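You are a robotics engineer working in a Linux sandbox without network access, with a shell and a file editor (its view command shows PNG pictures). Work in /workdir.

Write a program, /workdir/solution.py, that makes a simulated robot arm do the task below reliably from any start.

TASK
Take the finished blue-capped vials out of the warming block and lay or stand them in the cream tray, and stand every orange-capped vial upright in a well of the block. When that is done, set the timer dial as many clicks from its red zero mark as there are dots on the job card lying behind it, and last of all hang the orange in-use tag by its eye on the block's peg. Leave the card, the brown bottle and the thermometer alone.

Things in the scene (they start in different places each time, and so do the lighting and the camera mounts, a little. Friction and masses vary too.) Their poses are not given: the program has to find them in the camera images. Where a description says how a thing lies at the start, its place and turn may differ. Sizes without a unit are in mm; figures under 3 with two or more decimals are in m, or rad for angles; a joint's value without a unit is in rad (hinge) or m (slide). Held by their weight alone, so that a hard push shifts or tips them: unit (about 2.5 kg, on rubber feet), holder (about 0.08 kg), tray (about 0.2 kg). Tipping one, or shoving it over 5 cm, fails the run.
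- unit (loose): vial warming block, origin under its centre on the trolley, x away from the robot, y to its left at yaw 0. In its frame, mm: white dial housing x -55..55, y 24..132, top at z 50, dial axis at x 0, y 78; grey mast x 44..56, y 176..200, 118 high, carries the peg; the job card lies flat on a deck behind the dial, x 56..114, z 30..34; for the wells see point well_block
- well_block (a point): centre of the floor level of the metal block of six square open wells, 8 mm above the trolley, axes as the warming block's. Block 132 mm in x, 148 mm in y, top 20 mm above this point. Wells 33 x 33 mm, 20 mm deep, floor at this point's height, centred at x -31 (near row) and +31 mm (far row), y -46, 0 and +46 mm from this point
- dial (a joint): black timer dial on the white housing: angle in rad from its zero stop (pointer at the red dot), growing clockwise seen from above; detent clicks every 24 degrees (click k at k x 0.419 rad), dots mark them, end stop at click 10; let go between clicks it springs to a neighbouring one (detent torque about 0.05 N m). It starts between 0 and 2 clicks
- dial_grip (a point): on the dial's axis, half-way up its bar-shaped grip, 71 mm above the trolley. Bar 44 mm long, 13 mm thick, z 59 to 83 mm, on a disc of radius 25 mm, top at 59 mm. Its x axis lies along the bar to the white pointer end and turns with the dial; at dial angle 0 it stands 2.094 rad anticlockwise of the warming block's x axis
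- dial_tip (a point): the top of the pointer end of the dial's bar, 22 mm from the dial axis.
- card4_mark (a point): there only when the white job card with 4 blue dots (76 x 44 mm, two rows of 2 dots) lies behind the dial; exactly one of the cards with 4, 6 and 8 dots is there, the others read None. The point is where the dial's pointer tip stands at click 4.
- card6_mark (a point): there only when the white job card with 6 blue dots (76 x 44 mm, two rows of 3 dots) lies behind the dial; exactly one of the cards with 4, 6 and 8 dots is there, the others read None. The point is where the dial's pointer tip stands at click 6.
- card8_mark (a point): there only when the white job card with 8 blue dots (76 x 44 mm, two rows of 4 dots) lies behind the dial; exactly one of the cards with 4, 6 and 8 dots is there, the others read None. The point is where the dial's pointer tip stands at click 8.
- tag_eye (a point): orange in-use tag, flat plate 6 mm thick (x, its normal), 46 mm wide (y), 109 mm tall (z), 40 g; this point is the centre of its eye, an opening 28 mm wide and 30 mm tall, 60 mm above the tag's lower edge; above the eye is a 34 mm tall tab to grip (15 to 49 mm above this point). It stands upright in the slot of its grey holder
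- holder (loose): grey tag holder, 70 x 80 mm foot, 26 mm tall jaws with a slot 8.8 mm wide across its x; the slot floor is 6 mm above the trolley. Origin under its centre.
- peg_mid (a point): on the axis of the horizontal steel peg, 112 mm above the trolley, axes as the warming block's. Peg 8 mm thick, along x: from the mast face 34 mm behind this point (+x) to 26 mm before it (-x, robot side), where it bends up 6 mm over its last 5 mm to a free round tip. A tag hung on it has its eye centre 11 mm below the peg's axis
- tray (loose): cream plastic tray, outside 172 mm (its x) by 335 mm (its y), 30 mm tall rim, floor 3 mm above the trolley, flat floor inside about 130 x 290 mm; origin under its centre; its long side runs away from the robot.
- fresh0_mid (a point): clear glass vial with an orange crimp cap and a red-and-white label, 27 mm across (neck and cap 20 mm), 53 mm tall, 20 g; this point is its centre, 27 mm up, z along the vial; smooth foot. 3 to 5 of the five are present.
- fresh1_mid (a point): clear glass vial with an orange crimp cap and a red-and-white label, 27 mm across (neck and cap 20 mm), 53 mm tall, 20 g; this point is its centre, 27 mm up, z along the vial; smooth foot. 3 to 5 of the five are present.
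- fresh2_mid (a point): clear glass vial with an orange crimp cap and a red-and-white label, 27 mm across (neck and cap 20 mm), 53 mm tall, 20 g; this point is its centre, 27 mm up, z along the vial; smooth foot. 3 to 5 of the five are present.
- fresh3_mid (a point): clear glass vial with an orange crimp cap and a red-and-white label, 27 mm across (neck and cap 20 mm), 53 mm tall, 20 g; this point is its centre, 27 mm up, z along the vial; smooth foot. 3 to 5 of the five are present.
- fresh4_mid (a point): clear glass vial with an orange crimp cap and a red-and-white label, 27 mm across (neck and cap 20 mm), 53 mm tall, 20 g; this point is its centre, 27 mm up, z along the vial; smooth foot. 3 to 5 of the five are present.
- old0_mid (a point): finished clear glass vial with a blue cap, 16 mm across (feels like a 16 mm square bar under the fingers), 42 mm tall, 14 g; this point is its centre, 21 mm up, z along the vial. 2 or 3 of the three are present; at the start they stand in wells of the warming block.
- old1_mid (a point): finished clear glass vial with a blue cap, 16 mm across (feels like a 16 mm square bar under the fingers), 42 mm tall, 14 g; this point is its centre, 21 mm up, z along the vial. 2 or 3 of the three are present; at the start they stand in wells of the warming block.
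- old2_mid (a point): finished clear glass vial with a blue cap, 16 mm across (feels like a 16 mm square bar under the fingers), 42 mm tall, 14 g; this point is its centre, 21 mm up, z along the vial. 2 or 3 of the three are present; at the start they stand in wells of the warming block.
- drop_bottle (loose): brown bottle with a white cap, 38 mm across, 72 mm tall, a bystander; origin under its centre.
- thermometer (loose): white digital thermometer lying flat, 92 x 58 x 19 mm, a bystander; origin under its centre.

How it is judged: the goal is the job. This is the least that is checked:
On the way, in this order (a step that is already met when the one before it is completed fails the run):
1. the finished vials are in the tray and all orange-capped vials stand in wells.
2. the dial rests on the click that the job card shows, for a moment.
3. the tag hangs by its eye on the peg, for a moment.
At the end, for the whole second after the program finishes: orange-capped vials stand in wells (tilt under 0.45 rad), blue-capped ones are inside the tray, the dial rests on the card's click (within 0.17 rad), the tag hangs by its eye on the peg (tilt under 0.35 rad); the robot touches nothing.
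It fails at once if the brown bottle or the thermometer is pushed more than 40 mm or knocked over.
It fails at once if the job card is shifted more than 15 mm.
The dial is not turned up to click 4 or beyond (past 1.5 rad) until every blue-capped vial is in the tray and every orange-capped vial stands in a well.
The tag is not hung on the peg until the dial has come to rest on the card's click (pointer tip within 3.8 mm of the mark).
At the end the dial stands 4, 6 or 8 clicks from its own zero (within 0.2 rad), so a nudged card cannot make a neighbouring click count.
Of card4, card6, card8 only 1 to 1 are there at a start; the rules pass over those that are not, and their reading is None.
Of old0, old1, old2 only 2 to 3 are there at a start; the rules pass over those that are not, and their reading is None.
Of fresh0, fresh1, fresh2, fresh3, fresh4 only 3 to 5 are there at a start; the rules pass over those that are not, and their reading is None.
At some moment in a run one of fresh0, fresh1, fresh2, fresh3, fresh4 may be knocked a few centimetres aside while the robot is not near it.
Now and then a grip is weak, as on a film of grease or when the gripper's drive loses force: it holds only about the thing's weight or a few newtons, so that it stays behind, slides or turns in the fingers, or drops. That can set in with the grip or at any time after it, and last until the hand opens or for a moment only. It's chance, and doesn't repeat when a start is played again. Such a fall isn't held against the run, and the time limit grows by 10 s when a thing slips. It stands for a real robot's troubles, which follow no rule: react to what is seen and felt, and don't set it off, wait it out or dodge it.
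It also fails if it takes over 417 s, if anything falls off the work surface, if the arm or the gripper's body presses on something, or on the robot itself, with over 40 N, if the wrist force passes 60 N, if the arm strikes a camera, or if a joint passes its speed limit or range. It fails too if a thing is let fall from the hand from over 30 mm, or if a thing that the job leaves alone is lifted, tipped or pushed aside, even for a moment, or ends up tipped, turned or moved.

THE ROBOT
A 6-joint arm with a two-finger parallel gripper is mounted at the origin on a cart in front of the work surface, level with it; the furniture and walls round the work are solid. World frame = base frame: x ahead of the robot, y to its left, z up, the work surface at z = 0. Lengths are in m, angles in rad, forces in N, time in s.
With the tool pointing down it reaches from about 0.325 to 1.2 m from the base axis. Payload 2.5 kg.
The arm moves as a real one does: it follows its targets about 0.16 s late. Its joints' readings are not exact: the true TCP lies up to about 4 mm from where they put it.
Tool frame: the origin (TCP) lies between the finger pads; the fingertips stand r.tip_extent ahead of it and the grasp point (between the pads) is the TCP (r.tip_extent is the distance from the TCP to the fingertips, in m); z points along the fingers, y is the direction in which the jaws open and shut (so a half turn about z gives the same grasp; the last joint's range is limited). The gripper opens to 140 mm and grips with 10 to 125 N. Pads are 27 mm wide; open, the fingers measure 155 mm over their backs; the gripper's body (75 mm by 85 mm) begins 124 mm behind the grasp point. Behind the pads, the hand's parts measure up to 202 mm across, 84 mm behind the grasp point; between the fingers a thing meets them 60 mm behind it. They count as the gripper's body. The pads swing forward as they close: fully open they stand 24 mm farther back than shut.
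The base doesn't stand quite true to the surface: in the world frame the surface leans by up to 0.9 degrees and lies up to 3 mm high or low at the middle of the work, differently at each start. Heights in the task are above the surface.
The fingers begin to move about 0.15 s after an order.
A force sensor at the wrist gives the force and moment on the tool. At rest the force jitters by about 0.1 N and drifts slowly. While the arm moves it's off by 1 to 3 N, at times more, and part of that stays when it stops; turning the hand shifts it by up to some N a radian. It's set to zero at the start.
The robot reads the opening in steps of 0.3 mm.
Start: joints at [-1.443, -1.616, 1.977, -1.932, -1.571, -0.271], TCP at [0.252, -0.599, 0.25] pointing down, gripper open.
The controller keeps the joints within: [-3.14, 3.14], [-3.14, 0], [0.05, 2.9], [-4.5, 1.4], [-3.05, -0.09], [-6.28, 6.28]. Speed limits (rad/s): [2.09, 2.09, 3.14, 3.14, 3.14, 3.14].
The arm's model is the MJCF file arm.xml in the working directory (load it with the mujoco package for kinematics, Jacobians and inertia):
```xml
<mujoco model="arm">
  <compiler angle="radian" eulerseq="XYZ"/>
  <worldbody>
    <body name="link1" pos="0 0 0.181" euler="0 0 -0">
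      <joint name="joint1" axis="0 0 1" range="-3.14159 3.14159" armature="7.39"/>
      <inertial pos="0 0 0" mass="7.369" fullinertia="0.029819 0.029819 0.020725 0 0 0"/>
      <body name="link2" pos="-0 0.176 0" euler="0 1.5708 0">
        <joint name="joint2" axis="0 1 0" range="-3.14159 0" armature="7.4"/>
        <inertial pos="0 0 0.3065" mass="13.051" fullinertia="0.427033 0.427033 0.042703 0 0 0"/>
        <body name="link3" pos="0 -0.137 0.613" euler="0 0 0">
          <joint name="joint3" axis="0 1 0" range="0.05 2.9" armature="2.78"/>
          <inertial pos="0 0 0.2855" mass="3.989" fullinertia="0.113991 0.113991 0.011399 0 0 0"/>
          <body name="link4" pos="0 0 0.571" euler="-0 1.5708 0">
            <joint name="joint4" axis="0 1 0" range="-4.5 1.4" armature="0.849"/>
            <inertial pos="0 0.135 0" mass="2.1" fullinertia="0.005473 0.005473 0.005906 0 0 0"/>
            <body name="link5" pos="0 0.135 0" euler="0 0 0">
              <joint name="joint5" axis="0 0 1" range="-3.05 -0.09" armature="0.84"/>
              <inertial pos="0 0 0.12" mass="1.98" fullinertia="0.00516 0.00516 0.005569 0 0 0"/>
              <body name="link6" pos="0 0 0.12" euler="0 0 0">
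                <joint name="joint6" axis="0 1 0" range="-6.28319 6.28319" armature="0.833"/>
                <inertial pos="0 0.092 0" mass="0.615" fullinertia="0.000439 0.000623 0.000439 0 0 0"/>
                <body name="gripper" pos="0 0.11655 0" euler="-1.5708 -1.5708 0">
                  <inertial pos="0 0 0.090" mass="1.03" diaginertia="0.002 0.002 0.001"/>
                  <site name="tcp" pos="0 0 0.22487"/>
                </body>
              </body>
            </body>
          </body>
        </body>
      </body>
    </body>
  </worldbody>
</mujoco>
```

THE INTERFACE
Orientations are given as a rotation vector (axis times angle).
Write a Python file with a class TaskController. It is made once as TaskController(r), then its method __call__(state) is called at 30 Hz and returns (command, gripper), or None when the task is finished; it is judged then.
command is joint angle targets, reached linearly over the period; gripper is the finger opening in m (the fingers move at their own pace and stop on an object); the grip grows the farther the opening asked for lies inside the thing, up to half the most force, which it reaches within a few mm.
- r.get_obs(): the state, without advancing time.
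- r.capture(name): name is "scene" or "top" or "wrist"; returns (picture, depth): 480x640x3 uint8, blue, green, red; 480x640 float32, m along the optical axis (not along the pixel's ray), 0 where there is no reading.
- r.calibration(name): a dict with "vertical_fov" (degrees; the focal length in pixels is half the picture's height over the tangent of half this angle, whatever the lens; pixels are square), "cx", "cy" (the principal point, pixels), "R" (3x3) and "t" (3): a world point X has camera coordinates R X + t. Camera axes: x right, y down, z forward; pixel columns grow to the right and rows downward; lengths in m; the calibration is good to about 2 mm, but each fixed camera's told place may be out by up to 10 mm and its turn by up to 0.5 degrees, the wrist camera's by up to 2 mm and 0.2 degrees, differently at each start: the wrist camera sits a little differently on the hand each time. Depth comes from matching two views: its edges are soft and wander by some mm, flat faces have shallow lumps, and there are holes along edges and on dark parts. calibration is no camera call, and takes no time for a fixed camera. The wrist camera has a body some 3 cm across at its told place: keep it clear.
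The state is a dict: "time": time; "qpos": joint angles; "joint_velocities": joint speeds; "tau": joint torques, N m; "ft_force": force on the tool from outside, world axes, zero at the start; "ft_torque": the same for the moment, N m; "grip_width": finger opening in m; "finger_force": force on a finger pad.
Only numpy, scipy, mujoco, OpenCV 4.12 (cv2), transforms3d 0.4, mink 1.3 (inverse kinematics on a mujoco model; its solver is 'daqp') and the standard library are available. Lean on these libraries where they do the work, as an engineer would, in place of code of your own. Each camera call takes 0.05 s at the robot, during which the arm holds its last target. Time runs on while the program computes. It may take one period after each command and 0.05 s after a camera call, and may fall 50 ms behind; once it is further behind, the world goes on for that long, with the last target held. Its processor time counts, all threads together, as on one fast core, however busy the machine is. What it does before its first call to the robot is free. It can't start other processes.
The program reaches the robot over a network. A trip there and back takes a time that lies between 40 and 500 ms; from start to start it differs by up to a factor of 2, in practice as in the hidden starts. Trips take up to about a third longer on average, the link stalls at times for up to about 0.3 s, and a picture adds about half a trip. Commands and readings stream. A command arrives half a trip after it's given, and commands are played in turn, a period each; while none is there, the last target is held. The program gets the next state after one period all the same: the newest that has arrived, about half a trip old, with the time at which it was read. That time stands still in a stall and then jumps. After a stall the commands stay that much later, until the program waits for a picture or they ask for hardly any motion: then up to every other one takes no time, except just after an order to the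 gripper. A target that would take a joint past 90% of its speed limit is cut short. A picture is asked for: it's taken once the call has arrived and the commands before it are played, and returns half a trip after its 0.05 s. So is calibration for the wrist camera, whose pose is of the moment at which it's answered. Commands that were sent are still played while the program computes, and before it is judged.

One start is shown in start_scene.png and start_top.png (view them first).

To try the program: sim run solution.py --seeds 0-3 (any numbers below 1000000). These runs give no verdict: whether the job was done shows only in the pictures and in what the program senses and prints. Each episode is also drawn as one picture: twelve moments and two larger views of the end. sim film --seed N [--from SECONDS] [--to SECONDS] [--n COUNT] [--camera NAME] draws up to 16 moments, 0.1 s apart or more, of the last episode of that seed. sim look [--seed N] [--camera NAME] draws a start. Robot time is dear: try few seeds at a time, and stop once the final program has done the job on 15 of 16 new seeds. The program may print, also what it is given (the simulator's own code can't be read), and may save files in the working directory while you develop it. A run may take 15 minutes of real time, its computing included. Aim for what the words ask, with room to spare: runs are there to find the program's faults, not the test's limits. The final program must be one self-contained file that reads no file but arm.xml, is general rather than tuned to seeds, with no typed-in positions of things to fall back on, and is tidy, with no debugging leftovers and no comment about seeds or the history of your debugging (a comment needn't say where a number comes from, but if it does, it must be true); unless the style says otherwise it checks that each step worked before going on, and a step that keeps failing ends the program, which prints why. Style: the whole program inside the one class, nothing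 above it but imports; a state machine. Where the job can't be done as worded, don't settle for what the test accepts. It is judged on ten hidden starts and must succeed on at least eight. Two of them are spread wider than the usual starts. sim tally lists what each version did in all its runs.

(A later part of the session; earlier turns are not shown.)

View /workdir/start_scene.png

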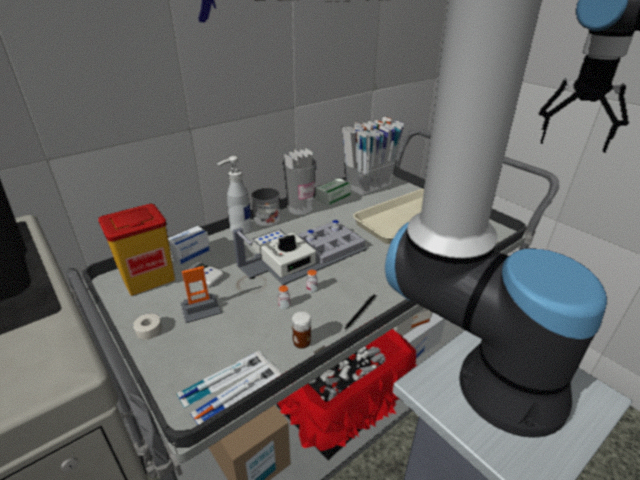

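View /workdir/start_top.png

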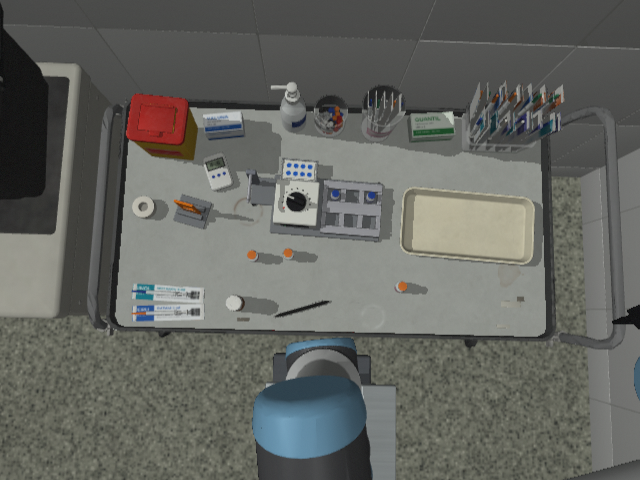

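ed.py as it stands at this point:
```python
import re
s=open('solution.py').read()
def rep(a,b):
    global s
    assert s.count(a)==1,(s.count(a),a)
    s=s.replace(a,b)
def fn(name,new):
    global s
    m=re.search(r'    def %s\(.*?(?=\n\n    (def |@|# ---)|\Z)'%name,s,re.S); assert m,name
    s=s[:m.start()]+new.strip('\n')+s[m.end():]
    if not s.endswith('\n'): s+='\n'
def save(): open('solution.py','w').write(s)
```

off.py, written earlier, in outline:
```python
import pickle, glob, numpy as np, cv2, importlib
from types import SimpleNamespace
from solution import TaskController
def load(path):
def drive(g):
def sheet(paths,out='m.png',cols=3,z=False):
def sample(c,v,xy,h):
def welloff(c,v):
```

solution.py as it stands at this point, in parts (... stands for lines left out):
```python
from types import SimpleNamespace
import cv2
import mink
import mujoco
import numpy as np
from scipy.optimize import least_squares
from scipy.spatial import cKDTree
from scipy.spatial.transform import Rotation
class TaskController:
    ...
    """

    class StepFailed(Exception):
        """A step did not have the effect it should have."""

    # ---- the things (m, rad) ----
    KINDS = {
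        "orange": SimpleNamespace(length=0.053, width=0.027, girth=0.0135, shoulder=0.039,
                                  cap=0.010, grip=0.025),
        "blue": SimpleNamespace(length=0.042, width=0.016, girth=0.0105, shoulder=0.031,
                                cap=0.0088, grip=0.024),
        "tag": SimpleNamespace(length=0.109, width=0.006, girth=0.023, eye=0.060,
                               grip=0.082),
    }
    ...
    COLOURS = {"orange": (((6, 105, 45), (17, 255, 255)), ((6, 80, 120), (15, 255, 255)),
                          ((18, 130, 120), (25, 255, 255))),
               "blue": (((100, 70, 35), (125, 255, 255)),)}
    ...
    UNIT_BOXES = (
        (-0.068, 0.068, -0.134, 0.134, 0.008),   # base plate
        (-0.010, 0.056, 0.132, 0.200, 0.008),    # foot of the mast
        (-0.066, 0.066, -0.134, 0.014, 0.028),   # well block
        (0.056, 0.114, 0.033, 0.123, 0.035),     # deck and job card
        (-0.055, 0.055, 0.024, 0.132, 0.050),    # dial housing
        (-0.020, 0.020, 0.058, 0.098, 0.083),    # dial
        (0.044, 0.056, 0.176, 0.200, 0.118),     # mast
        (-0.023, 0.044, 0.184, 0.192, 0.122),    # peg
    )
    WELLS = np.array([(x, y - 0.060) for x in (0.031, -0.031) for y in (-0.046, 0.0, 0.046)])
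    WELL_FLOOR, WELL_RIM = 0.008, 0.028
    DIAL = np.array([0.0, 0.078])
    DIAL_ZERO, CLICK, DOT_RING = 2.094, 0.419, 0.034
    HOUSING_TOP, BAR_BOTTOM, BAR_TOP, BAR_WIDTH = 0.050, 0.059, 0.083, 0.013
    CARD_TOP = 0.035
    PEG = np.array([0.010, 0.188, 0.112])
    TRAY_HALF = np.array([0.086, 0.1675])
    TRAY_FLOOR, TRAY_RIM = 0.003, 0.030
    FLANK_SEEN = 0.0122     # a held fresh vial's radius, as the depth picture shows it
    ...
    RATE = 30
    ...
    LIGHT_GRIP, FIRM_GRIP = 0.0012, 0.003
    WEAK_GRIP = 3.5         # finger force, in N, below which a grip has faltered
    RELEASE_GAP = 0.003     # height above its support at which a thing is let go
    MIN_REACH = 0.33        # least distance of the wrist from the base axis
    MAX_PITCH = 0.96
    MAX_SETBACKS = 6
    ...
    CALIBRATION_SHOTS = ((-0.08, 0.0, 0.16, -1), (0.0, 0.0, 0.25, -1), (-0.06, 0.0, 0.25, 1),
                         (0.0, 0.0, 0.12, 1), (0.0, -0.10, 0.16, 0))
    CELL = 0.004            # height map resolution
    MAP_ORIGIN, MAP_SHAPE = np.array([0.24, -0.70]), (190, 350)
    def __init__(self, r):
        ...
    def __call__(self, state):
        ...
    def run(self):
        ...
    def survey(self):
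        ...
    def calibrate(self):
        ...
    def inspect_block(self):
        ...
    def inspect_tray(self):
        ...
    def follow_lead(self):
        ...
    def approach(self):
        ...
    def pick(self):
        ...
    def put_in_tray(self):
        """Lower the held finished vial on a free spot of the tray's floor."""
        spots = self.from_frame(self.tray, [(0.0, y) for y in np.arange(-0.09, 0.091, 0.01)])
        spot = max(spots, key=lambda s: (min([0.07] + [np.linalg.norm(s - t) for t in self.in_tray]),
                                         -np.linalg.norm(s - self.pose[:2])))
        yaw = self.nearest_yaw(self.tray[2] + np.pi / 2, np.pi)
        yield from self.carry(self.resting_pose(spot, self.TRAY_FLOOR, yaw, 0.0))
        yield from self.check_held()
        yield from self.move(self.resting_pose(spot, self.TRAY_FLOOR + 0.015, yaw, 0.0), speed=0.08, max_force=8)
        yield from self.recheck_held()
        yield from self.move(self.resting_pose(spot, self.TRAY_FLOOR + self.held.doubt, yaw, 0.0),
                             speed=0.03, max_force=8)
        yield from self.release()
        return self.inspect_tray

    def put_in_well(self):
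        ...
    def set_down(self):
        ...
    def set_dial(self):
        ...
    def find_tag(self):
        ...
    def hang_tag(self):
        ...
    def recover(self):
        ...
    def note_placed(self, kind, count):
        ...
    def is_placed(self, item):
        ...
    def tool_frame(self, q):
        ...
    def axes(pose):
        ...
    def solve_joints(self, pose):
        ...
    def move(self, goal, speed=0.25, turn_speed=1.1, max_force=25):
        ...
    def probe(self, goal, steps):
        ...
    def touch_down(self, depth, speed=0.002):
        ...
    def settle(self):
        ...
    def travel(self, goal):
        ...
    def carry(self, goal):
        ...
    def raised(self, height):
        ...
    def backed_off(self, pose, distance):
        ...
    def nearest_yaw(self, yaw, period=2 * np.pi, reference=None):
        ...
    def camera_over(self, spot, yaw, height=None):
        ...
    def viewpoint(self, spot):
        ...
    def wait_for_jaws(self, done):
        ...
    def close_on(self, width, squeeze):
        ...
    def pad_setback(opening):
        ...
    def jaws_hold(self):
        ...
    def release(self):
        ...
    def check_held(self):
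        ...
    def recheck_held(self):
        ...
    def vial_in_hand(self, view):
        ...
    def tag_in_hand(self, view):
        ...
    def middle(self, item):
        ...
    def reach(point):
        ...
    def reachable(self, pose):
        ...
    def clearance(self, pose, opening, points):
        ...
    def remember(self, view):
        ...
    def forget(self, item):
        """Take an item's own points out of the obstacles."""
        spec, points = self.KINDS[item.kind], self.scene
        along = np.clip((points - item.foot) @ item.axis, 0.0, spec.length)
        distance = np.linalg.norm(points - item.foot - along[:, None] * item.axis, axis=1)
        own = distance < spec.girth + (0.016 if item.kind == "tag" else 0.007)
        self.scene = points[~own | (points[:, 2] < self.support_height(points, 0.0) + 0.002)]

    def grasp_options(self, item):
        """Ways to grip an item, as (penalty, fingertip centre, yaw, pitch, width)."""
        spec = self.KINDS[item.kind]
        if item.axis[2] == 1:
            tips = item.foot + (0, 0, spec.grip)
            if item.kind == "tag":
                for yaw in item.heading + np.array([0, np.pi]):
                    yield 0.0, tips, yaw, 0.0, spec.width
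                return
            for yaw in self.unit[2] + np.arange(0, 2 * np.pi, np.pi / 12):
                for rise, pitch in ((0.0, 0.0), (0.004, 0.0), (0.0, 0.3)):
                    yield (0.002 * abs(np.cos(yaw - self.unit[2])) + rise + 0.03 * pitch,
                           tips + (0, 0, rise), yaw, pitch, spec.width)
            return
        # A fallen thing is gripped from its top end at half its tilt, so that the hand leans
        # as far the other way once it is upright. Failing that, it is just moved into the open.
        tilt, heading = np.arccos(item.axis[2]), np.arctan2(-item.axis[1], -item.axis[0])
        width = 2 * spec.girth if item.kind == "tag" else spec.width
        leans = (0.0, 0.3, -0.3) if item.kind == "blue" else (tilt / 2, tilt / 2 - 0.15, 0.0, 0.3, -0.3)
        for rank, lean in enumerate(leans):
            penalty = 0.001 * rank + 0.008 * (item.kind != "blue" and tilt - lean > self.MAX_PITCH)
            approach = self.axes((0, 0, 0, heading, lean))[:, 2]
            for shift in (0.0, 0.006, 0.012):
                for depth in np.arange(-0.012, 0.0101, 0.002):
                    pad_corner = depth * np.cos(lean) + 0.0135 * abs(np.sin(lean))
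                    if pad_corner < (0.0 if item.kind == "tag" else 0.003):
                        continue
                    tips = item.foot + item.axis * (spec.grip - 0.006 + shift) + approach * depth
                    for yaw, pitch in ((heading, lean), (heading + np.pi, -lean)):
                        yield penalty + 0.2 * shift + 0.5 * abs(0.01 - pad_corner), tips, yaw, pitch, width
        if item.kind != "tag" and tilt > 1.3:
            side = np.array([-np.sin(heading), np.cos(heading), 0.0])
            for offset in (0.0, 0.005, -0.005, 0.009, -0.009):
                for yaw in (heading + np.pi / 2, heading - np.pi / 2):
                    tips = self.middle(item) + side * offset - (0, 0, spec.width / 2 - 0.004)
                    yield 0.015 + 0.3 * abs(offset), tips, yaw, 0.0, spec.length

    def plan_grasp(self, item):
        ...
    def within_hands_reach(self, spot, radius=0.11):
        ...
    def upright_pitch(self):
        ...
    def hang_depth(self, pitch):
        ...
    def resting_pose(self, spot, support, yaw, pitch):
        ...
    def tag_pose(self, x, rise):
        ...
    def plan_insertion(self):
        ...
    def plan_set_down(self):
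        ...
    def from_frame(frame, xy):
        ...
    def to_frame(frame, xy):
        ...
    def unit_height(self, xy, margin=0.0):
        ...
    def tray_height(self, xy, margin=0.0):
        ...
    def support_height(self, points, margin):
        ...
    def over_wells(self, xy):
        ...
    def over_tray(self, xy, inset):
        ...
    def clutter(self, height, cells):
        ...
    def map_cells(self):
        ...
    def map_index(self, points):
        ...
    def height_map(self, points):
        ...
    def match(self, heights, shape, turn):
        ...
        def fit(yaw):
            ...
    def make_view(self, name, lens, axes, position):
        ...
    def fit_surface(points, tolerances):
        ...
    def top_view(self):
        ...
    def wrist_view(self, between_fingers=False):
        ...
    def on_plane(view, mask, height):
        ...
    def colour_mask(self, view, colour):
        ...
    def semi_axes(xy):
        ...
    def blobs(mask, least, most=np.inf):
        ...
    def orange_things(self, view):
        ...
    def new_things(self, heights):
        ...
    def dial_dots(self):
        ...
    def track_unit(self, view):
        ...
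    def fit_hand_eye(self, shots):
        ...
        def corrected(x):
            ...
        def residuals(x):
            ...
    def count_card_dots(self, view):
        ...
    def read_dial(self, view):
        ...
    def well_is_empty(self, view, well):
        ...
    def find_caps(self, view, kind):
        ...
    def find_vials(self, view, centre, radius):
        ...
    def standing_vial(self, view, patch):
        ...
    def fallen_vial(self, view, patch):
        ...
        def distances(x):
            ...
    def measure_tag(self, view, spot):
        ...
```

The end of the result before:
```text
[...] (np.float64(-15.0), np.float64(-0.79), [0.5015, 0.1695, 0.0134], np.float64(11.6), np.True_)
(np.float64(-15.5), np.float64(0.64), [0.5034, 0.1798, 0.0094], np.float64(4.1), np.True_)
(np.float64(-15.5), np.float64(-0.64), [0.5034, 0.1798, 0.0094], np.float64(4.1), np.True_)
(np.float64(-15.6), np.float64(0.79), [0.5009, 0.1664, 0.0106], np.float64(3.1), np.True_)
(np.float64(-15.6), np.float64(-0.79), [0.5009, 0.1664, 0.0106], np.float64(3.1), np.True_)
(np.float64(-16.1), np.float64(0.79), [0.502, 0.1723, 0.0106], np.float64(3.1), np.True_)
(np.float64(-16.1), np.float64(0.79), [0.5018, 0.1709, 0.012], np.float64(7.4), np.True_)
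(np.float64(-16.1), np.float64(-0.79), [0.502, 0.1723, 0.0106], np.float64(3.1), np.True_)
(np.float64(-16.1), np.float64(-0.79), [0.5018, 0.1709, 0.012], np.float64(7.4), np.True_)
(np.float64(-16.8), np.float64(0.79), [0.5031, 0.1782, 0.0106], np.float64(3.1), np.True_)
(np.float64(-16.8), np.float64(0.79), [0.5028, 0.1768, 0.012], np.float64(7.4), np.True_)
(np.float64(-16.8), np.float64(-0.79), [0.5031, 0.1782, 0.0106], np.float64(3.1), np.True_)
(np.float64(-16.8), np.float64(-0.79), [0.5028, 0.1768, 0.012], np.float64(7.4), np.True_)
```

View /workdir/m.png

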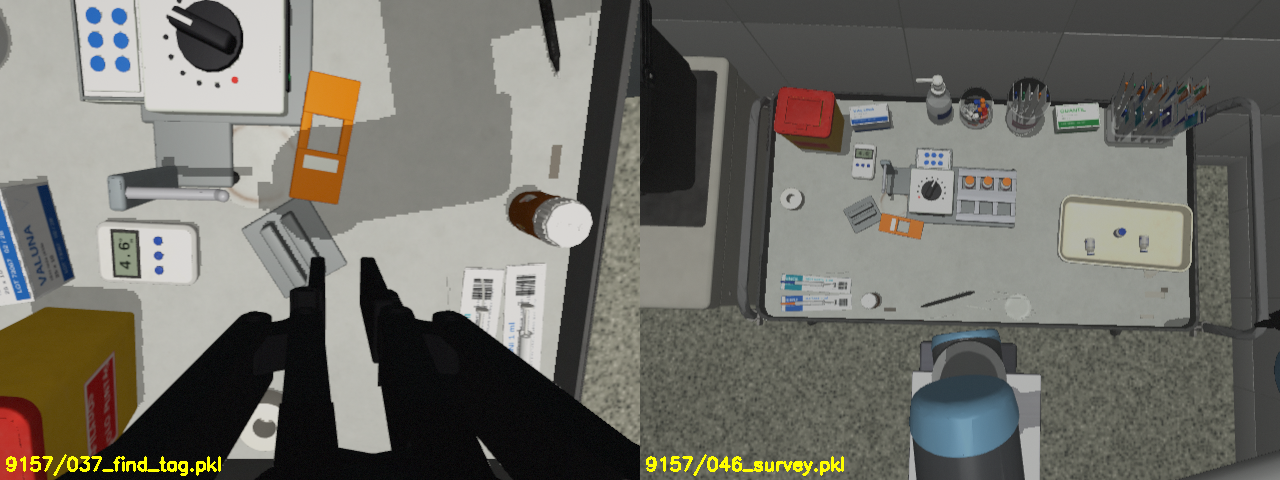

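```bash
cd /workdir; python - <<'E'
import ed,re
from ed import rep,fn,save
rep("width=0.027, girth","width=0.026, girth")
rep('''            for shift in (0.0, 0.006, 0.012):
''','''            shifts = [0.0, 0.006, 0.012]
            if tilt - lean > self.MAX_PITCH:
                shifts += [-0.02, -0.035, -0.05, -0.062] if item.kind == "tag" else [-0.008]
            for shift in shifts:
''')
rep("penalty + 0.2 * shift +","penalty + 0.2 * min(abs(shift), 0.015) +")
rep('''        own = distance < spec.girth + (0.016 if item.kind == "tag" else 0.007)
''','''        own = distance < spec.girth + (0.016 if item.kind == "tag" and item.axis[2] == 1 else 0.007)
        if item.kind == "tag" and abs(item.axis[2]) < 0.5:
            own &= points[:, 2] < item.foot[2] + along * item.axis[2] + 0.008
''')
rep('''self.TRAY_FLOOR + self.held.doubt, yaw''','''self.TRAY_FLOOR + 0.002 + self.held.doubt, yaw''')
save()
from off import *
for f in [sorted(glob.glob('d/9157/*find_tag.pkl'))[1]]:
    c=load(f); v=drive(c.wrist_view()); it=c.measure_tag(v,c.tag_lead); c.forget(it); print(c.plan_grasp(it))
E
cat solution.py
```

```text
from types import SimpleNamespace

import cv2
import mink
import mujoco
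import numpy as np
from scipy.optimize import least_squares
from scipy.spatial import cKDTree
from scipy.spatial.transform import Rotation


class TaskController:
    """Reloads the vial warming block, sets its timer and hangs the in-use tag.

    A state machine: each state is a generator that yields once per control period and
    returns the next state. A state whose check fails raises StepFailed, which leads to
    `recover`; too many setbacks without progress end the program.

    Places are in the work frame: the base frame, levelled so that z is the height above
    the trolley. A hand pose is (x, y, z, yaw, pitch) with the jaws always horizontal.
    An item (vial or tag) has a `foot` point and an `axis` from there to its top.
    """

    class StepFailed(Exception):
        """A step did not have the effect it should have."""

    # ---- the things (m, rad) ----
    KINDS = {
        "orange": SimpleNamespace(length=0.053, width=0.026, girth=0.0135, shoulder=0.039,
                                  cap=0.010, grip=0.025),
        "blue": SimpleNamespace(length=0.042, width=0.016, girth=0.0105, shoulder=0.031,
                                cap=0.0088, grip=0.024),
        "tag": SimpleNamespace(length=0.109, width=0.006, girth=0.023, eye=0.060,
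                               grip=0.082),
    }
    # HSV ranges. Glare pales a colour, and strong light turns orange towards yellow.
    COLOURS = {"orange": (((6, 105, 45), (17, 255, 255)), ((6, 80, 120), (15, 255, 255)),
                          ((18, 130, 120), (25, 255, 255))),
               "blue": (((100, 70, 35), (125, 255, 255)),)}
    # The warming block in its own frame, as boxes (x0, x1, y0, y1, top).
    UNIT_BOXES = (
        (-0.068, 0.068, -0.134, 0.134, 0.008),   # base plate
        (-0.010, 0.056, 0.132, 0.200, 0.008),    # foot of the mast
        (-0.066, 0.066, -0.134, 0.014, 0.028),   # well block
        (0.056, 0.114, 0.033, 0.123, 0.035),     # deck and job card
        (-0.055, 0.055, 0.024, 0.132, 0.050),    # dial housing
        (-0.020, 0.020, 0.058, 0.098, 0.083),    # dial
        (0.044, 0.056, 0.176, 0.200, 0.118),     # mast
        (-0.023, 0.044, 0.184, 0.192, 0.122),    # peg
    )
    WELLS = np.array([(x, y - 0.060) for x in (0.031, -0.031) for y in (-0.046, 0.0, 0.046)])
    WELL_FLOOR, WELL_RIM = 0.008, 0.028
    DIAL = np.array([0.0, 0.078])
    DIAL_ZERO, CLICK, DOT_RING = 2.094, 0.419, 0.034
    HOUSING_TOP, BAR_BOTTOM, BAR_TOP, BAR_WIDTH = 0.050, 0.059, 0.083, 0.013
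    CARD_TOP = 0.035
    PEG = np.array([0.010, 0.188, 0.112])
    TRAY_HALF = np.array([0.086, 0.1675])
    TRAY_FLOOR, TRAY_RIM = 0.003, 0.030
    FLANK_SEEN = 0.0122     # a held fresh vial's radius, as the depth picture shows it

    # ---- the robot's habits ----
    RATE = 30
    # How far inside a thing the jaws are sent. A lightly gripped thing that is pushed on its
    # support slides in the fingers before it overloads the wrist.
    LIGHT_GRIP, FIRM_GRIP = 0.0012, 0.003
    WEAK_GRIP = 3.5         # finger force, in N, below which a grip has faltered
    RELEASE_GAP = 0.003     # height above its support at which a thing is let go
    MIN_REACH = 0.33        # least distance of the wrist from the base axis
    MAX_PITCH = 0.96
    MAX_SETBACKS = 6
    # Camera offset from the dial (x, y), TCP height, and the hand's yaw in quarter turns.
    CALIBRATION_SHOTS = ((-0.08, 0.0, 0.16, -1), (0.0, 0.0, 0.25, -1), (-0.06, 0.0, 0.25, 1),
                         (0.0, 0.0, 0.12, 1), (0.0, -0.10, 0.16, 0))
    CELL = 0.004            # height map resolution
    MAP_ORIGIN, MAP_SHAPE = np.array([0.24, -0.70]), (190, 350)

    def __init__(self, r):
        self.r = r
        self.model = mujoco.MjModel.from_xml_path("arm.xml")
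        self.data = mujoco.MjData(self.model)
        self.ik_config = mink.Configuration(self.model)
        self.ik_task = mink.FrameTask("tcp", "site", position_cost=1.0, orientation_cost=0.3)
        self.pixels = np.mgrid[:480, :640][::-1].transpose(1, 2, 0).astype(np.float32)

        self.state = None
        self.q = self.pose = self.home = None
        self.opening = 0.06
        self.travel_z = 0.16                        # TCP height at which the empty hand clears the work
        self.tilt, self.level = np.eye(3), 0.0      # work frame relative to the base frame
        self.wrist_lens = self.hand_eye = self.top_lens = None
        self.top_shift = np.zeros(3)                # correction of the top camera's places
        self.rough_unit = self.unit = self.tray = None                # (x, y, yaw)
        self.background = self.scene = None
        self.clicks = None
        self.total = {"orange": 0, "blue": 0}
        self.placed = {"orange": 0, "blue": 0}
        self.free_wells, self.in_tray, self.leads = [], [], []
        self.tag_lead = None
        self.surveyed = False                       # no vial was moved since the last survey
        self.dial_set = self.tag_hung = False
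        self.item = self.held = None
        self.setbacks = 0
        self.machine = self.run()

    def __call__(self, state):
        self.state = state
        if self.held is not None and state["finger_force"] < self.WEAK_GRIP:
            self.held.faltered = True
        try:
            next(self.machine)
        except StopIteration:
            return None
        return self.q, self.opening

    def run(self):
        self.q = np.array(self.state["qpos"])
        position, axes = self.tool_frame(self.q)
        self.pose = np.r_[position, np.arctan2(axes[1, 0], axes[0, 0]), 0.0]
        self.home = self.pose.copy()
        step = self.survey
        while step is not None:
            try:
                step = yield from step()
            except (self.StepFailed, ValueError) as why:    # ValueError: a picture too poor to fit
                self.setbacks += 1
                print(f"{self.state['time']:.0f} s, {step.__name__}: {why}")
                if self.setbacks > self.MAX_SETBACKS:
                    print(f"Giving up, as {step.__name__} keeps failing: {why}")
                    return
                step = self.recover

    # ------------------------------------------------------------------ states

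    def survey(self):
        """With the arm out of the way, find everything roughly in the top camera."""
        yield from self.travel(self.home)
        yield from self.settle()
        view = self.top_view()
        heights = self.height_map(view.points[view.valid])
        if self.unit is None:
            self.tray = self.match(heights, self.tray_height, np.pi)
            self.rough_unit = self.unit = self.match(heights, self.unit_height, 2 * np.pi)
        caps, tag = self.orange_things(view)
        if tag is not None:
            self.tag_lead = tag
        if self.background is None:
            self.total["orange"] = len(caps)
            self.background = heights.copy()
            for cap in caps:
                self.background[np.linalg.norm(self.map_cells() - cap, axis=-1) < 0.028] = 0.0
        self.leads = list(caps)
        if sum(self.placed.values()) + len(caps) < sum(self.total.values()):
            self.leads += [spot for spot in self.new_things(heights)
                           if all(np.linalg.norm(spot - cap) > 0.03 for cap in caps)]
        points = view.points[view.valid][::2]
        self.scene = points[(points[:, 2] > 0.012) & (points[:, 2] < 0.45)
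                                 & (points[:, 0] > self.MAP_ORIGIN[0] + 0.02)
                                 & (np.linalg.norm(points[:, :2] - self.home[:2], axis=1) > 0.13)]
        self.surveyed = True
        if self.clicks is None:
            return self.calibrate
        if self.dial_set and not self.tag_hung:
            return self.find_tag
        return self.inspect_tray if self.placed["blue"] < self.total["blue"] else self.inspect_block

    def calibrate(self):
        """Look at the dial from three sides: trues up the wrist camera and reads the card."""
        shots, counts = [], []
        for x, y, height, quarter in self.CALIBRATION_SHOTS:
            spot = self.from_frame(self.unit, self.DIAL + (x, y))
            yield from self.travel(self.camera_over(spot, self.unit[2] + quarter * np.pi / 2, height))
            view = yield from self.wrist_view()
            shots.append((view, *self.track_unit(view)))
            counts.append(self.count_card_dots(view))
        clicks = max(counts)       # glare or the picture's edge can hide dots, but not add any
        if clicks not in (4, 6, 8) or counts.count(clicks) < 2:
            raise self.StepFailed(f"the job card is unreadable, dots seen: {counts}")
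        self.fit_hand_eye(shots)
        self.clicks = clicks
        shift = self.unit[:2] - self.rough_unit[:2]
        self.top_shift[:2] += shift
        self.tray[:2] += shift
        self.scene[:, :2] += shift
        self.leads = [lead + shift for lead in self.leads]
        if self.tag_lead is not None:
            self.tag_lead = self.tag_lead + shift
        self.background = cv2.warpAffine(
            self.background, np.c_[np.eye(2), shift[::-1] / self.CELL], self.MAP_SHAPE[::-1],
            borderValue=-0.05)
        return self.inspect_block

    def inspect_block(self):
        """See what is in the wells and choose what to do next."""
        centre = self.from_frame(self.unit, (0.0, -0.04))
        yield from self.travel(self.camera_over(centre, self.unit[2]))
        view = yield from self.wrist_view()
        self.track_unit(view)
        wells = self.from_frame(self.unit, self.WELLS)
        vials = self.find_vials(view, wells.mean(0), 0.11)
        strays = [vial for vial in vials if not self.is_placed(vial)]
        seated = [vial for vial in vials if vial.kind == "orange" and self.is_placed(vial)]
        self.note_placed("orange", len(seated))
        self.total["blue"] = max(self.total["blue"], self.placed["blue"]
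                                 + sum(vial.kind == "blue" for vial in strays))
        self.free_wells = [well for well in self.WELLS if self.well_is_empty(view, well)]
        if not strays and len(self.free_wells) + len(seated) < len(self.WELLS):
            raise self.StepFailed("a well holds something that is not recognised")
        if strays:
            self.item = max(strays, key=lambda vial: (vial.axis[2] < 1, vial.kind == "blue", -self.reach(vial.foot)))
            return self.pick if self.item.kind == "blue" and self.item.axis[2] == 1 else self.approach
        if self.leads:
            return self.follow_lead
        if not self.surveyed:
            return self.survey
        if self.placed != self.total:
            raise self.StepFailed(f"vials are missing: {self.placed} placed of {self.total}")
        if self.tag_hung:
            print("Done: vials changed, timer set, tag hung.")
            return None
        return self.find_tag if self.dial_set else self.set_dial

    def inspect_tray(self):
        """Count the finished vials in the tray."""
        yield from self.travel(self.camera_over(self.tray[:2], self.nearest_yaw(self.tray[2], np.pi, self.unit[2])))
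        view = yield from self.wrist_view()
        self.in_tray = [self.middle(vial)[:2] for vial in self.find_vials(view, self.tray[:2], 0.18)
                        if vial.kind == "blue" and self.is_placed(vial)]
        # A vial that lies against the tray's wall has no clear outline, but its blue shows.
        for blob in self.blobs(self.colour_mask(view, "blue") & (view.points[..., 2] < self.TRAY_RIM), 25):
            spot = self.on_plane(view, blob, 0.015).mean(0)
            if self.over_tray(spot, 0.008) and all(np.linalg.norm(spot - v) > 0.047 for v in self.in_tray):
                self.in_tray.append(spot)
        self.note_placed("blue", min(max(len(self.in_tray), self.placed["blue"]), self.total["blue"]))
        return self.inspect_block

    def follow_lead(self):
        """Take a close look at a place where the survey saw something."""
        block = self.from_frame(self.unit, self.WELLS.mean(0))
        self.leads.sort(key=lambda lead: -np.linalg.norm(lead - block))
        self.item = SimpleNamespace(kind=None, foot=np.r_[self.leads.pop(), 0.0])
        return (yield from self.approach())

    def approach(self):
        """Measure the chosen vial from straight above."""
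        spot = self.item.foot[:2]
        for _ in range(3):
            yield from self.travel(self.viewpoint(spot))
            view = yield from self.wrist_view()
            vials = [v for v in self.find_vials(view, spot, 0.10) if not self.is_placed(v)]
            if not vials:
                return self.follow_lead if self.leads else self.inspect_block
            self.item = min(vials, key=lambda v: np.linalg.norm(self.middle(v)[:2] - spot))
            if np.linalg.norm(self.middle(self.item)[:2] - spot) < 0.03:
                break
            spot = self.middle(self.item)[:2]
        return self.pick

    def pick(self):
        """Grip the measured item, lift it, and check that it came along."""
        item = self.item
        self.forget(item)
        grasp = self.plan_grasp(item)
        self.surveyed &= item.kind == "tag"
        self.opening = grasp.opening
        yield from self.travel(self.backed_off(grasp.pose, 0.05))
        fallen_tag = item.kind == "tag" and item.axis[2] < 1
        if fallen_tag and self.middle(item)[2] < 0.006:
            # The plate is so thin that the fingertips have to find the trolley by touch.
            yield from self.move(grasp.pose + (0, 0, 0.001, 0, 0), speed=0.04, max_force=12)
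            yield from self.touch_down(0.008, speed=0.0008)
            swing = self.pad_setback(grasp.opening) - self.pad_setback(grasp.width)
            yield from self.move(self.raised(swing * np.cos(grasp.pose[4])))
        else:
            yield from self.move(grasp.pose, speed=0.06, max_force=12)
        yield from self.close_on(grasp.width, self.FIRM_GRIP if fallen_tag else self.LIGHT_GRIP)
        axes = self.axes(self.pose)
        self.held = SimpleNamespace(kind=item.kind, foot=(item.foot - self.pose[:3]) @ axes,
                                    axis=item.axis @ axes, doubt=0.0, faltered=False,
                                    plumb=item.axis[2] == 1 and grasp.pose[4] == 0)
        lift = 0.034 if item.kind == "tag" or item.foot[2] > 0.005 else 0.02
        yield from self.move(self.raised(lift), speed=0.06, max_force=np.inf)
        gripped = self.held.foot
        yield from self.settle()
        if item.kind == "tag" or self.held.faltered:
            yield from self.check_held()
        slide = self.held.foot[2] - gripped[2]
        if slide > 0.01 or self.state["finger_force"] < self.WEAK_GRIP:
            yield from self.move(self.raised(min(slide + 0.006 - lift, 0.0)), speed=0.03, max_force=8)
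< truncated lines 290-1061 >
...       centre, (narrow, wide) = xy.mean(0), self.semi_axes(xy)
            around = points[np.linalg.norm(points[:, :2] - centre, axis=1) < 0.04]
            if not 0 < top < 0.14 or len(around) == 0:
                continue
            if np.mean(around[:, 2] > self.support_height(around, 0.004) + 0.025) > 0.5:
                continue    # part of the clutter, like a pill in a jar
            if narrow > 0.0075 and wide < 0.014 and 0.025 < top < 0.075 and not self.over_wells(centre):
                caps.append(centre)
            elif len(xy) > 55 and wide > 0.022:
                height = top if narrow > 0.018 and top < 0.06 else 0.075
                tags.append((len(xy), self.on_plane(view, blob, height).mean(0)))
        return caps, max(tags, key=lambda tag: tag[0], default=(0, None))[1]

    def new_things(self, heights):
        """Places where something stands or lies that was not there at the start."""
        cells = self.map_cells()
        rise = heights - cv2.dilate(self.background, np.ones((3, 3), np.uint8))
        mast = self.unit_height(self.to_frame(self.unit, cells), 0.012) > 0.1
        new = (cv2.blur(rise, (2, 2)) > 0.007) & (heights < 0.09)
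        new &= ~(self.over_wells(cells) | self.over_tray(cells, 0.0) | mast | self.clutter(0.03, 7))
        return [cells[blob].mean(0) for blob in self.blobs(new, 12, 250)]

    # ------------------------------------------------------------------ seeing from the wrist

    def dial_dots(self):
        angles = self.DIAL_ZERO - self.CLICK * np.arange(11)
        return self.DIAL + self.DOT_RING * np.c_[np.cos(angles), np.sin(angles)]

    def track_unit(self, view):
        """Update the warming block's pose from its dial's dots; returns (seen, model) pairs."""
        green = view.image[..., 1].astype(np.float32)
        light = cv2.morphologyEx(green, cv2.MORPH_CLOSE, np.ones((13, 13), np.uint8))
        darkest = cv2.erode(green, np.ones((9, 9), np.uint8))
        dark = (darkest < 0.78 * light) & (green < darkest + 0.35 * (light - darkest))
        housing = view.valid & (np.abs(view.points[..., 2] - self.HOUSING_TOP) < 0.004)
        if housing.sum() < 1000:
            raise self.StepFailed("the dial housing is not in sight")
        height = np.median(view.points[housing][:, 2])
        seen = np.array([self.on_plane(view, blob, height).mean(0) for blob in self.blobs(dark, 5, 120)
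                         if housing[blob].mean() > 0.6]).reshape(-1, 2)
        if len(seen) < 7:
            raise self.StepFailed("the dial's dots are not in sight")
        dots, tree = self.dial_dots(), cKDTree(seen)
        expected = self.from_frame(self.unit, dots)
        shifts = (seen[:, None] - expected).reshape(-1, 2)
        misfit = np.minimum(tree.query(expected + shifts[:, None])[0], 0.005).sum(1)
        unit = self.unit + np.r_[shifts[misfit.argmin()], 0.0]
        for tolerance in (0.006, 0.002, 0.001):
            distance, index = tree.query(self.from_frame(unit, dots))
            close = distance < tolerance
            if close.sum() < 7:
                raise self.StepFailed("the dial's dots do not match")
            found, model = seen[index[close]], dots[close]
            unit = least_squares(lambda u: 1e3 * (self.from_frame(u, model) - found).ravel(), unit).x
        self.unit = unit
        return np.c_[found, np.full(len(found), height)], model

    def fit_hand_eye(self, shots):
        """Find the camera's errors and the trolley's slope that make the shots agree."""
        axes, position = self.hand_eye

        def corrected(x):
            turn = Rotation.from_rotvec(x[:3]).as_matrix()
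            lens = np.array([[1 + x[5], 0, x[6]], [0, 1 + x[5], x[7]], [0, 0, 1]])
            tilt = Rotation.from_rotvec(np.r_[x[8:10], 0.0]).as_matrix()
            return turn @ axes @ lens, turn @ position + np.r_[x[3:5], 0.0], tilt

        def residuals(x):
            new_axes, new_position, tilt = corrected(x)
            out = [x[:8] / (0.01, 0.01, 0.02, 0.003, 0.003, 0.004, 0.005, 0.005)]
            for view, found, model in shots:
                change = view.axes @ new_axes @ axes.T @ view.axes.T
                work = ((found - view.eye) @ change.T + view.axes @ new_position + view.tcp) @ tilt
                normal = np.r_[-view.surface[:2], 1.0] @ np.linalg.inv(change) @ tilt
                out += [(work[:, :2] - self.from_frame(x[10:], model)).ravel() / 0.0006, normal[:2] / 0.0015]
            return np.concatenate(out)

        x = least_squares(residuals, np.r_[np.zeros(10), self.unit], x_scale=0.001).x
        *self.hand_eye, self.tilt = corrected(x)
        self.unit = x[10:]
        self.level = (np.r_[shots[-1][0].eye[:2], self.level] @ self.tilt)[2]
        tcp, tool_axes = self.tool_frame(self.q)
        self.pose = np.r_[tcp, self.nearest_yaw(np.arctan2(tool_axes[1, 0], tool_axes[0, 0])), 0.0]

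    def count_card_dots(self, view):
        """The number of round spots on the deck that are bluer than the card."""
        x, y = np.moveaxis(self.to_frame(self.unit, view.eye[:2] + view.rays[..., :2] * (
            (self.CARD_TOP - view.eye[2]) / view.rays[..., 2:])), -1, 0)
        deck = (x > 0.058) & (x < 0.114) & (np.abs(y - self.DIAL[1]) < 0.043)
        if not deck.any():
            return 0
        blueness = view.image[..., 0].astype(int) - view.image[..., 2]
        spots = deck & (blueness > np.median(blueness[deck]) + 25)
        sizes = [self.semi_axes(self.on_plane(view, blob, self.CARD_TOP)) for blob in self.blobs(spots, 40)]
        return sum(bool(narrow > 0.004 and wide < 0.008) for narrow, wide in sizes)

    def read_dial(self, view):
        """The dial's angle from zero, by the white stripe on its bar."""
        bar = view.points[..., 2] > self.HOUSING_TOP
        xy = self.to_frame(self.unit, self.on_plane(view, bar, self.BAR_TOP)) - self.DIAL
        radius, brightness = np.linalg.norm(xy, axis=1), view.hsv[..., 2][bar].astype(float)
        ring = (radius > 0.008) & (radius < 0.018)
        stripe = ring & (brightness > (np.median(brightness[ring]) + brightness[ring].max()) / 2)
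        x, y = xy[stripe].mean(0)
        if np.hypot(x, y) < 0.01:
            raise self.StepFailed("the dial's pointer is not seen")
        return (self.DIAL_ZERO - np.arctan2(y, x) + 1.0) % (2 * np.pi) - 1.0

    def well_is_empty(self, view, well):
        points = view.points[::2, ::2][view.valid[::2, ::2]]
        inside = np.abs(self.to_frame(self.unit, points[:, :2]) - well).max(1) < 0.011
        return inside.sum() > 20 and np.mean(points[inside, 2] > self.WELL_FLOOR + 0.012) < 0.2

    def find_caps(self, view, kind):
        """Centres of the level, round caps of one colour."""
        mask = self.colour_mask(view, kind).astype(np.uint8)
        cores = (cv2.erode(mask, cv2.getStructuringElement(cv2.MORPH_ELLIPSE, (9, 9))) > 0)
        for core in self.blobs(cores, 30, 4000):
            points = view.points[core][view.valid[core]].astype(float)
            if len(points) < 25:
                continue
            height = np.median(points[:, 2])
            rows, columns = (np.clip(index.min() - 6, 0, None) for index in core)
            window = np.s_[rows:core[0].max() + 7, columns:core[1].max() + 7]
            disc = np.zeros(mask.shape, bool)
            disc[window] = (mask[window] > 0) & (view.hsv[window][..., 1] > 0.6 * np.median(view.hsv[core][:, 1]))
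            disc[window] &= ~view.valid[window] | (view.points[window][..., 2] > height - 0.015)
            xy = self.on_plane(view, disc, height)
            spread = self.semi_axes(xy)
            centred = points - points.mean(0)
            slope = np.linalg.norm(np.linalg.lstsq(centred[:, :2], centred[:, 2], rcond=None)[0])
            if np.abs(spread / self.KINDS[kind].cap - 1).max() < 0.15 and slope < 0.3:
                yield np.r_[xy.mean(0), height]

    def find_vials(self, view, centre, radius):
        """All vials near a place: by their caps' colour, else by their shape."""
        up = np.array([0.0, 0.0, 1.0])
        vials = [SimpleNamespace(kind=kind, foot=cap - up * self.KINDS[kind].length, axis=up)
                 for kind in ("orange", "blue") for cap in self.find_caps(view, kind)
                 if -0.006 < cap[2] - self.KINDS[kind].length < 0.06]
        points = view.points[::2, ::2]
        raised = view.smooth[::2, ::2] & (points[..., 2] > 0.010) & (points[..., 2] < 0.09)
        raised &= np.linalg.norm(points[..., :2] - centre, axis=-1) < radius + 0.03
        rest = points[raised]
        unknown = rest[:, 2] > self.support_height(rest, 0.003) + 0.005
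        unknown &= ~(self.clutter(0.009, 5) | self.clutter(0.04, 9)).flat[self.map_index(rest)]
        for vial in vials:
            unknown &= np.linalg.norm(rest[:, :2] - vial.foot[:2], axis=1) > self.KINDS[vial.kind].girth + 0.007
        raised[raised] = unknown
        raised = cv2.morphologyEx(raised.astype(np.uint8), cv2.MORPH_OPEN, np.ones((3, 3), np.uint8))
        for rows, columns in self.blobs(raised, 50, 1500):
            patch = (2 * rows, 2 * columns)
            vials += self.standing_vial(view, patch) or self.fallen_vial(view, patch)
        return [vial for vial in vials if np.linalg.norm(self.middle(vial)[:2] - centre) < radius]

    def standing_vial(self, view, patch):
        """The upright vial, if any, that a raised patch shows; for caps paled by glare."""
        points = view.points[patch].astype(float)
        lid = points[:, 2] > np.percentile(points[:, 2], 90) - 0.003
        blue, _, red = np.median(view.image[patch][lid], axis=0)
        kind = "orange" if red - blue > 35 else "blue"
        foot = points[lid].mean(0) - (0, 0, self.KINDS[kind].length)
        if lid.sum() < 30 or np.abs(self.semi_axes(points[lid, :2]) / self.KINDS[kind].cap - 0.9).max() > 0.35:
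            return []
        if abs(foot[2] - self.support_height(foot[None], 0.0)[0]) > 0.005:
            return []
        return [SimpleNamespace(kind=kind, foot=foot, axis=np.array([0.0, 0.0, 1.0]))]

    def fallen_vial(self, view, patch):
        """The lying or leaning vial, if any, that a raised patch shows."""
        points = view.points[patch].astype(float)
        around = np.zeros(view.valid.shape, np.uint8)
        around[patch] = 1
        around = cv2.dilate(around, np.ones((15, 15), np.uint8)) > 0
        marks = {colour: self.colour_mask(view, colour) & around for colour in self.COLOURS}
        kind = max(marks, key=lambda colour: marks[colour].sum())
        if marks[kind].sum() < 8 or len(points) < 70:
            return []
        spec, mark = self.KINDS[kind], self.on_plane(view, marks[kind], np.median(points[:, 2])).mean(0)

        def distances(x):
            axis = x[3:] / np.linalg.norm(x[3:])
            along = (points - x[:3]) @ axis + spec.length / 2
            radial = np.linalg.norm(np.cross(points - x[:3], axis), axis=1)
            profile = np.interp(along, (spec.shoulder - 0.002, spec.shoulder + 0.003), (spec.girth, spec.cap))
            outside = np.maximum.reduce([radial - profile, -along, along - spec.length])
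            return 1e3 * np.r_[outside, 0.01 * (np.linalg.norm(x[3:]) - 1)]

        lengthwise = np.linalg.svd(points - points.mean(0), full_matrices=False)[2][0]
        start = points.mean(0) - (0, 0, 0.75 * spec.girth)
        signs = (np.sign((mark - start[:2]) @ lengthwise[:2]),) if kind == "orange" else (1, -1)
        fits = [least_squares(distances, np.r_[start - (0, 0, 0.01 * rise), sign * lengthwise + (0, 0, rise)],
                              loss="soft_l1", x_scale=(1e-3,) * 3 + (0.05,) * 3, max_nfev=25)
                for sign in signs for rise in (0.0, 0.8)]
        best = min(fits, key=lambda fit: fit.cost)
        axis = best.x[3:] / np.linalg.norm(best.x[3:])
        spine = best.x[:3] + np.linspace(-0.5, 0.5, 9)[:, None] * spec.length * axis
        gaps = spine[:, 2] - spec.girth * np.hypot(*axis[:2]) - self.support_height(spine, 0.008)
        if np.mean(np.abs(best.fun) < 2.5) < 0.75 or gaps.min() > 0.006 or spine[:, 2].min() < 0.002:
            return []
        return [SimpleNamespace(kind=kind, foot=spine[0], axis=axis)]

    def measure_tag(self, view, spot):
        """The tag near a spot, upright or fallen."""
        spec = self.KINDS["tag"]
        near = view.valid & (np.linalg.norm(view.points[..., :2] - spot, axis=-1) < 0.08)
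        chroma = np.ptp(view.image, axis=-1) / np.median(view.hsv[..., 2])    # the brown bottle's is low
        blob = max((b for b in self.blobs(self.colour_mask(view, "orange"), 300)
                    if near[b].mean() > 0.4 and np.percentile(chroma[b], 80) > 0.42),
                   key=lambda b: len(b[0]), default=None)
        if blob is None:
            raise self.StepFailed("the tag is not where it was seen")
        points = view.points[blob][view.valid[blob]].astype(float)
        top = np.percentile(points[:, 2], 90)
        if top > 0.1:
            centre, sides, angle = cv2.minAreaRect(np.float32(self.on_plane(view, blob, top) * 1e3))
            if min(sides) > 10:     # one face shows too, so go by the top edge alone
                centre, sides, angle = cv2.minAreaRect(np.float32(points[points[:, 2] > top - 0.012, :2] * 1e3))
            return SimpleNamespace(kind="tag", foot=np.r_[np.array(centre) / 1e3, top - spec.length],
                                   axis=np.array([0.0, 0.0, 1.0]),
                                   heading=np.radians(angle) + (np.pi / 2 if sides[1] > sides[0] else 0.0))
        points = view.points[blob][view.smooth[blob]].astype(float)
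        plane = np.linalg.svd(points - points.mean(0), full_matrices=False)[2]
        normal, rays = plane[2] * np.sign(plane[2, 2]), view.rays[blob]
        face = view.eye + rays * ((points.mean(0) - view.eye) @ normal / (rays @ normal))[:, None]
        flat = (face - points.mean(0)) @ plane[:2].T
        centre, sides, angle = cv2.minAreaRect(np.float32(flat * 1e3))
        if abs(max(sides) / 1e3 - spec.length) > 0.02:
            raise self.StepFailed("the fallen tag is not seen whole")
        centre, angle = np.array(centre) / 1e3, np.radians(angle) + (np.pi / 2 if sides[1] > sides[0] else 0.0)
        along = np.array([np.cos(angle), np.sin(angle)])
        # The eye lies towards the tab, so more of the midline is missing on that side of the centre.
        on_midline = np.abs((flat - centre) @ (along[1], -along[0])) < 0.012
        offsets = ((flat - centre) @ along)[on_midline]
        if np.sum(np.abs(offsets - 0.015) < 0.005) > np.sum(np.abs(offsets + 0.015) < 0.005):
            along = -along
        axis = along @ plane[:2]
        middle = points.mean(0) + centre @ plane[:2] - normal * spec.width / 2
        return SimpleNamespace(kind="tag", foot=middle - axis * spec.length / 2, axis=axis)
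Traceback (most recent call last):
  File "<stdin>", line 20, in <module>
  File "/workdir/solution.py", line 806, in plan_grasp
    raise self.StepFailed(f"there is no room to grip the {item.kind} thing")
solution.TaskController.StepFailed: there is no room to grip the tag thing
```

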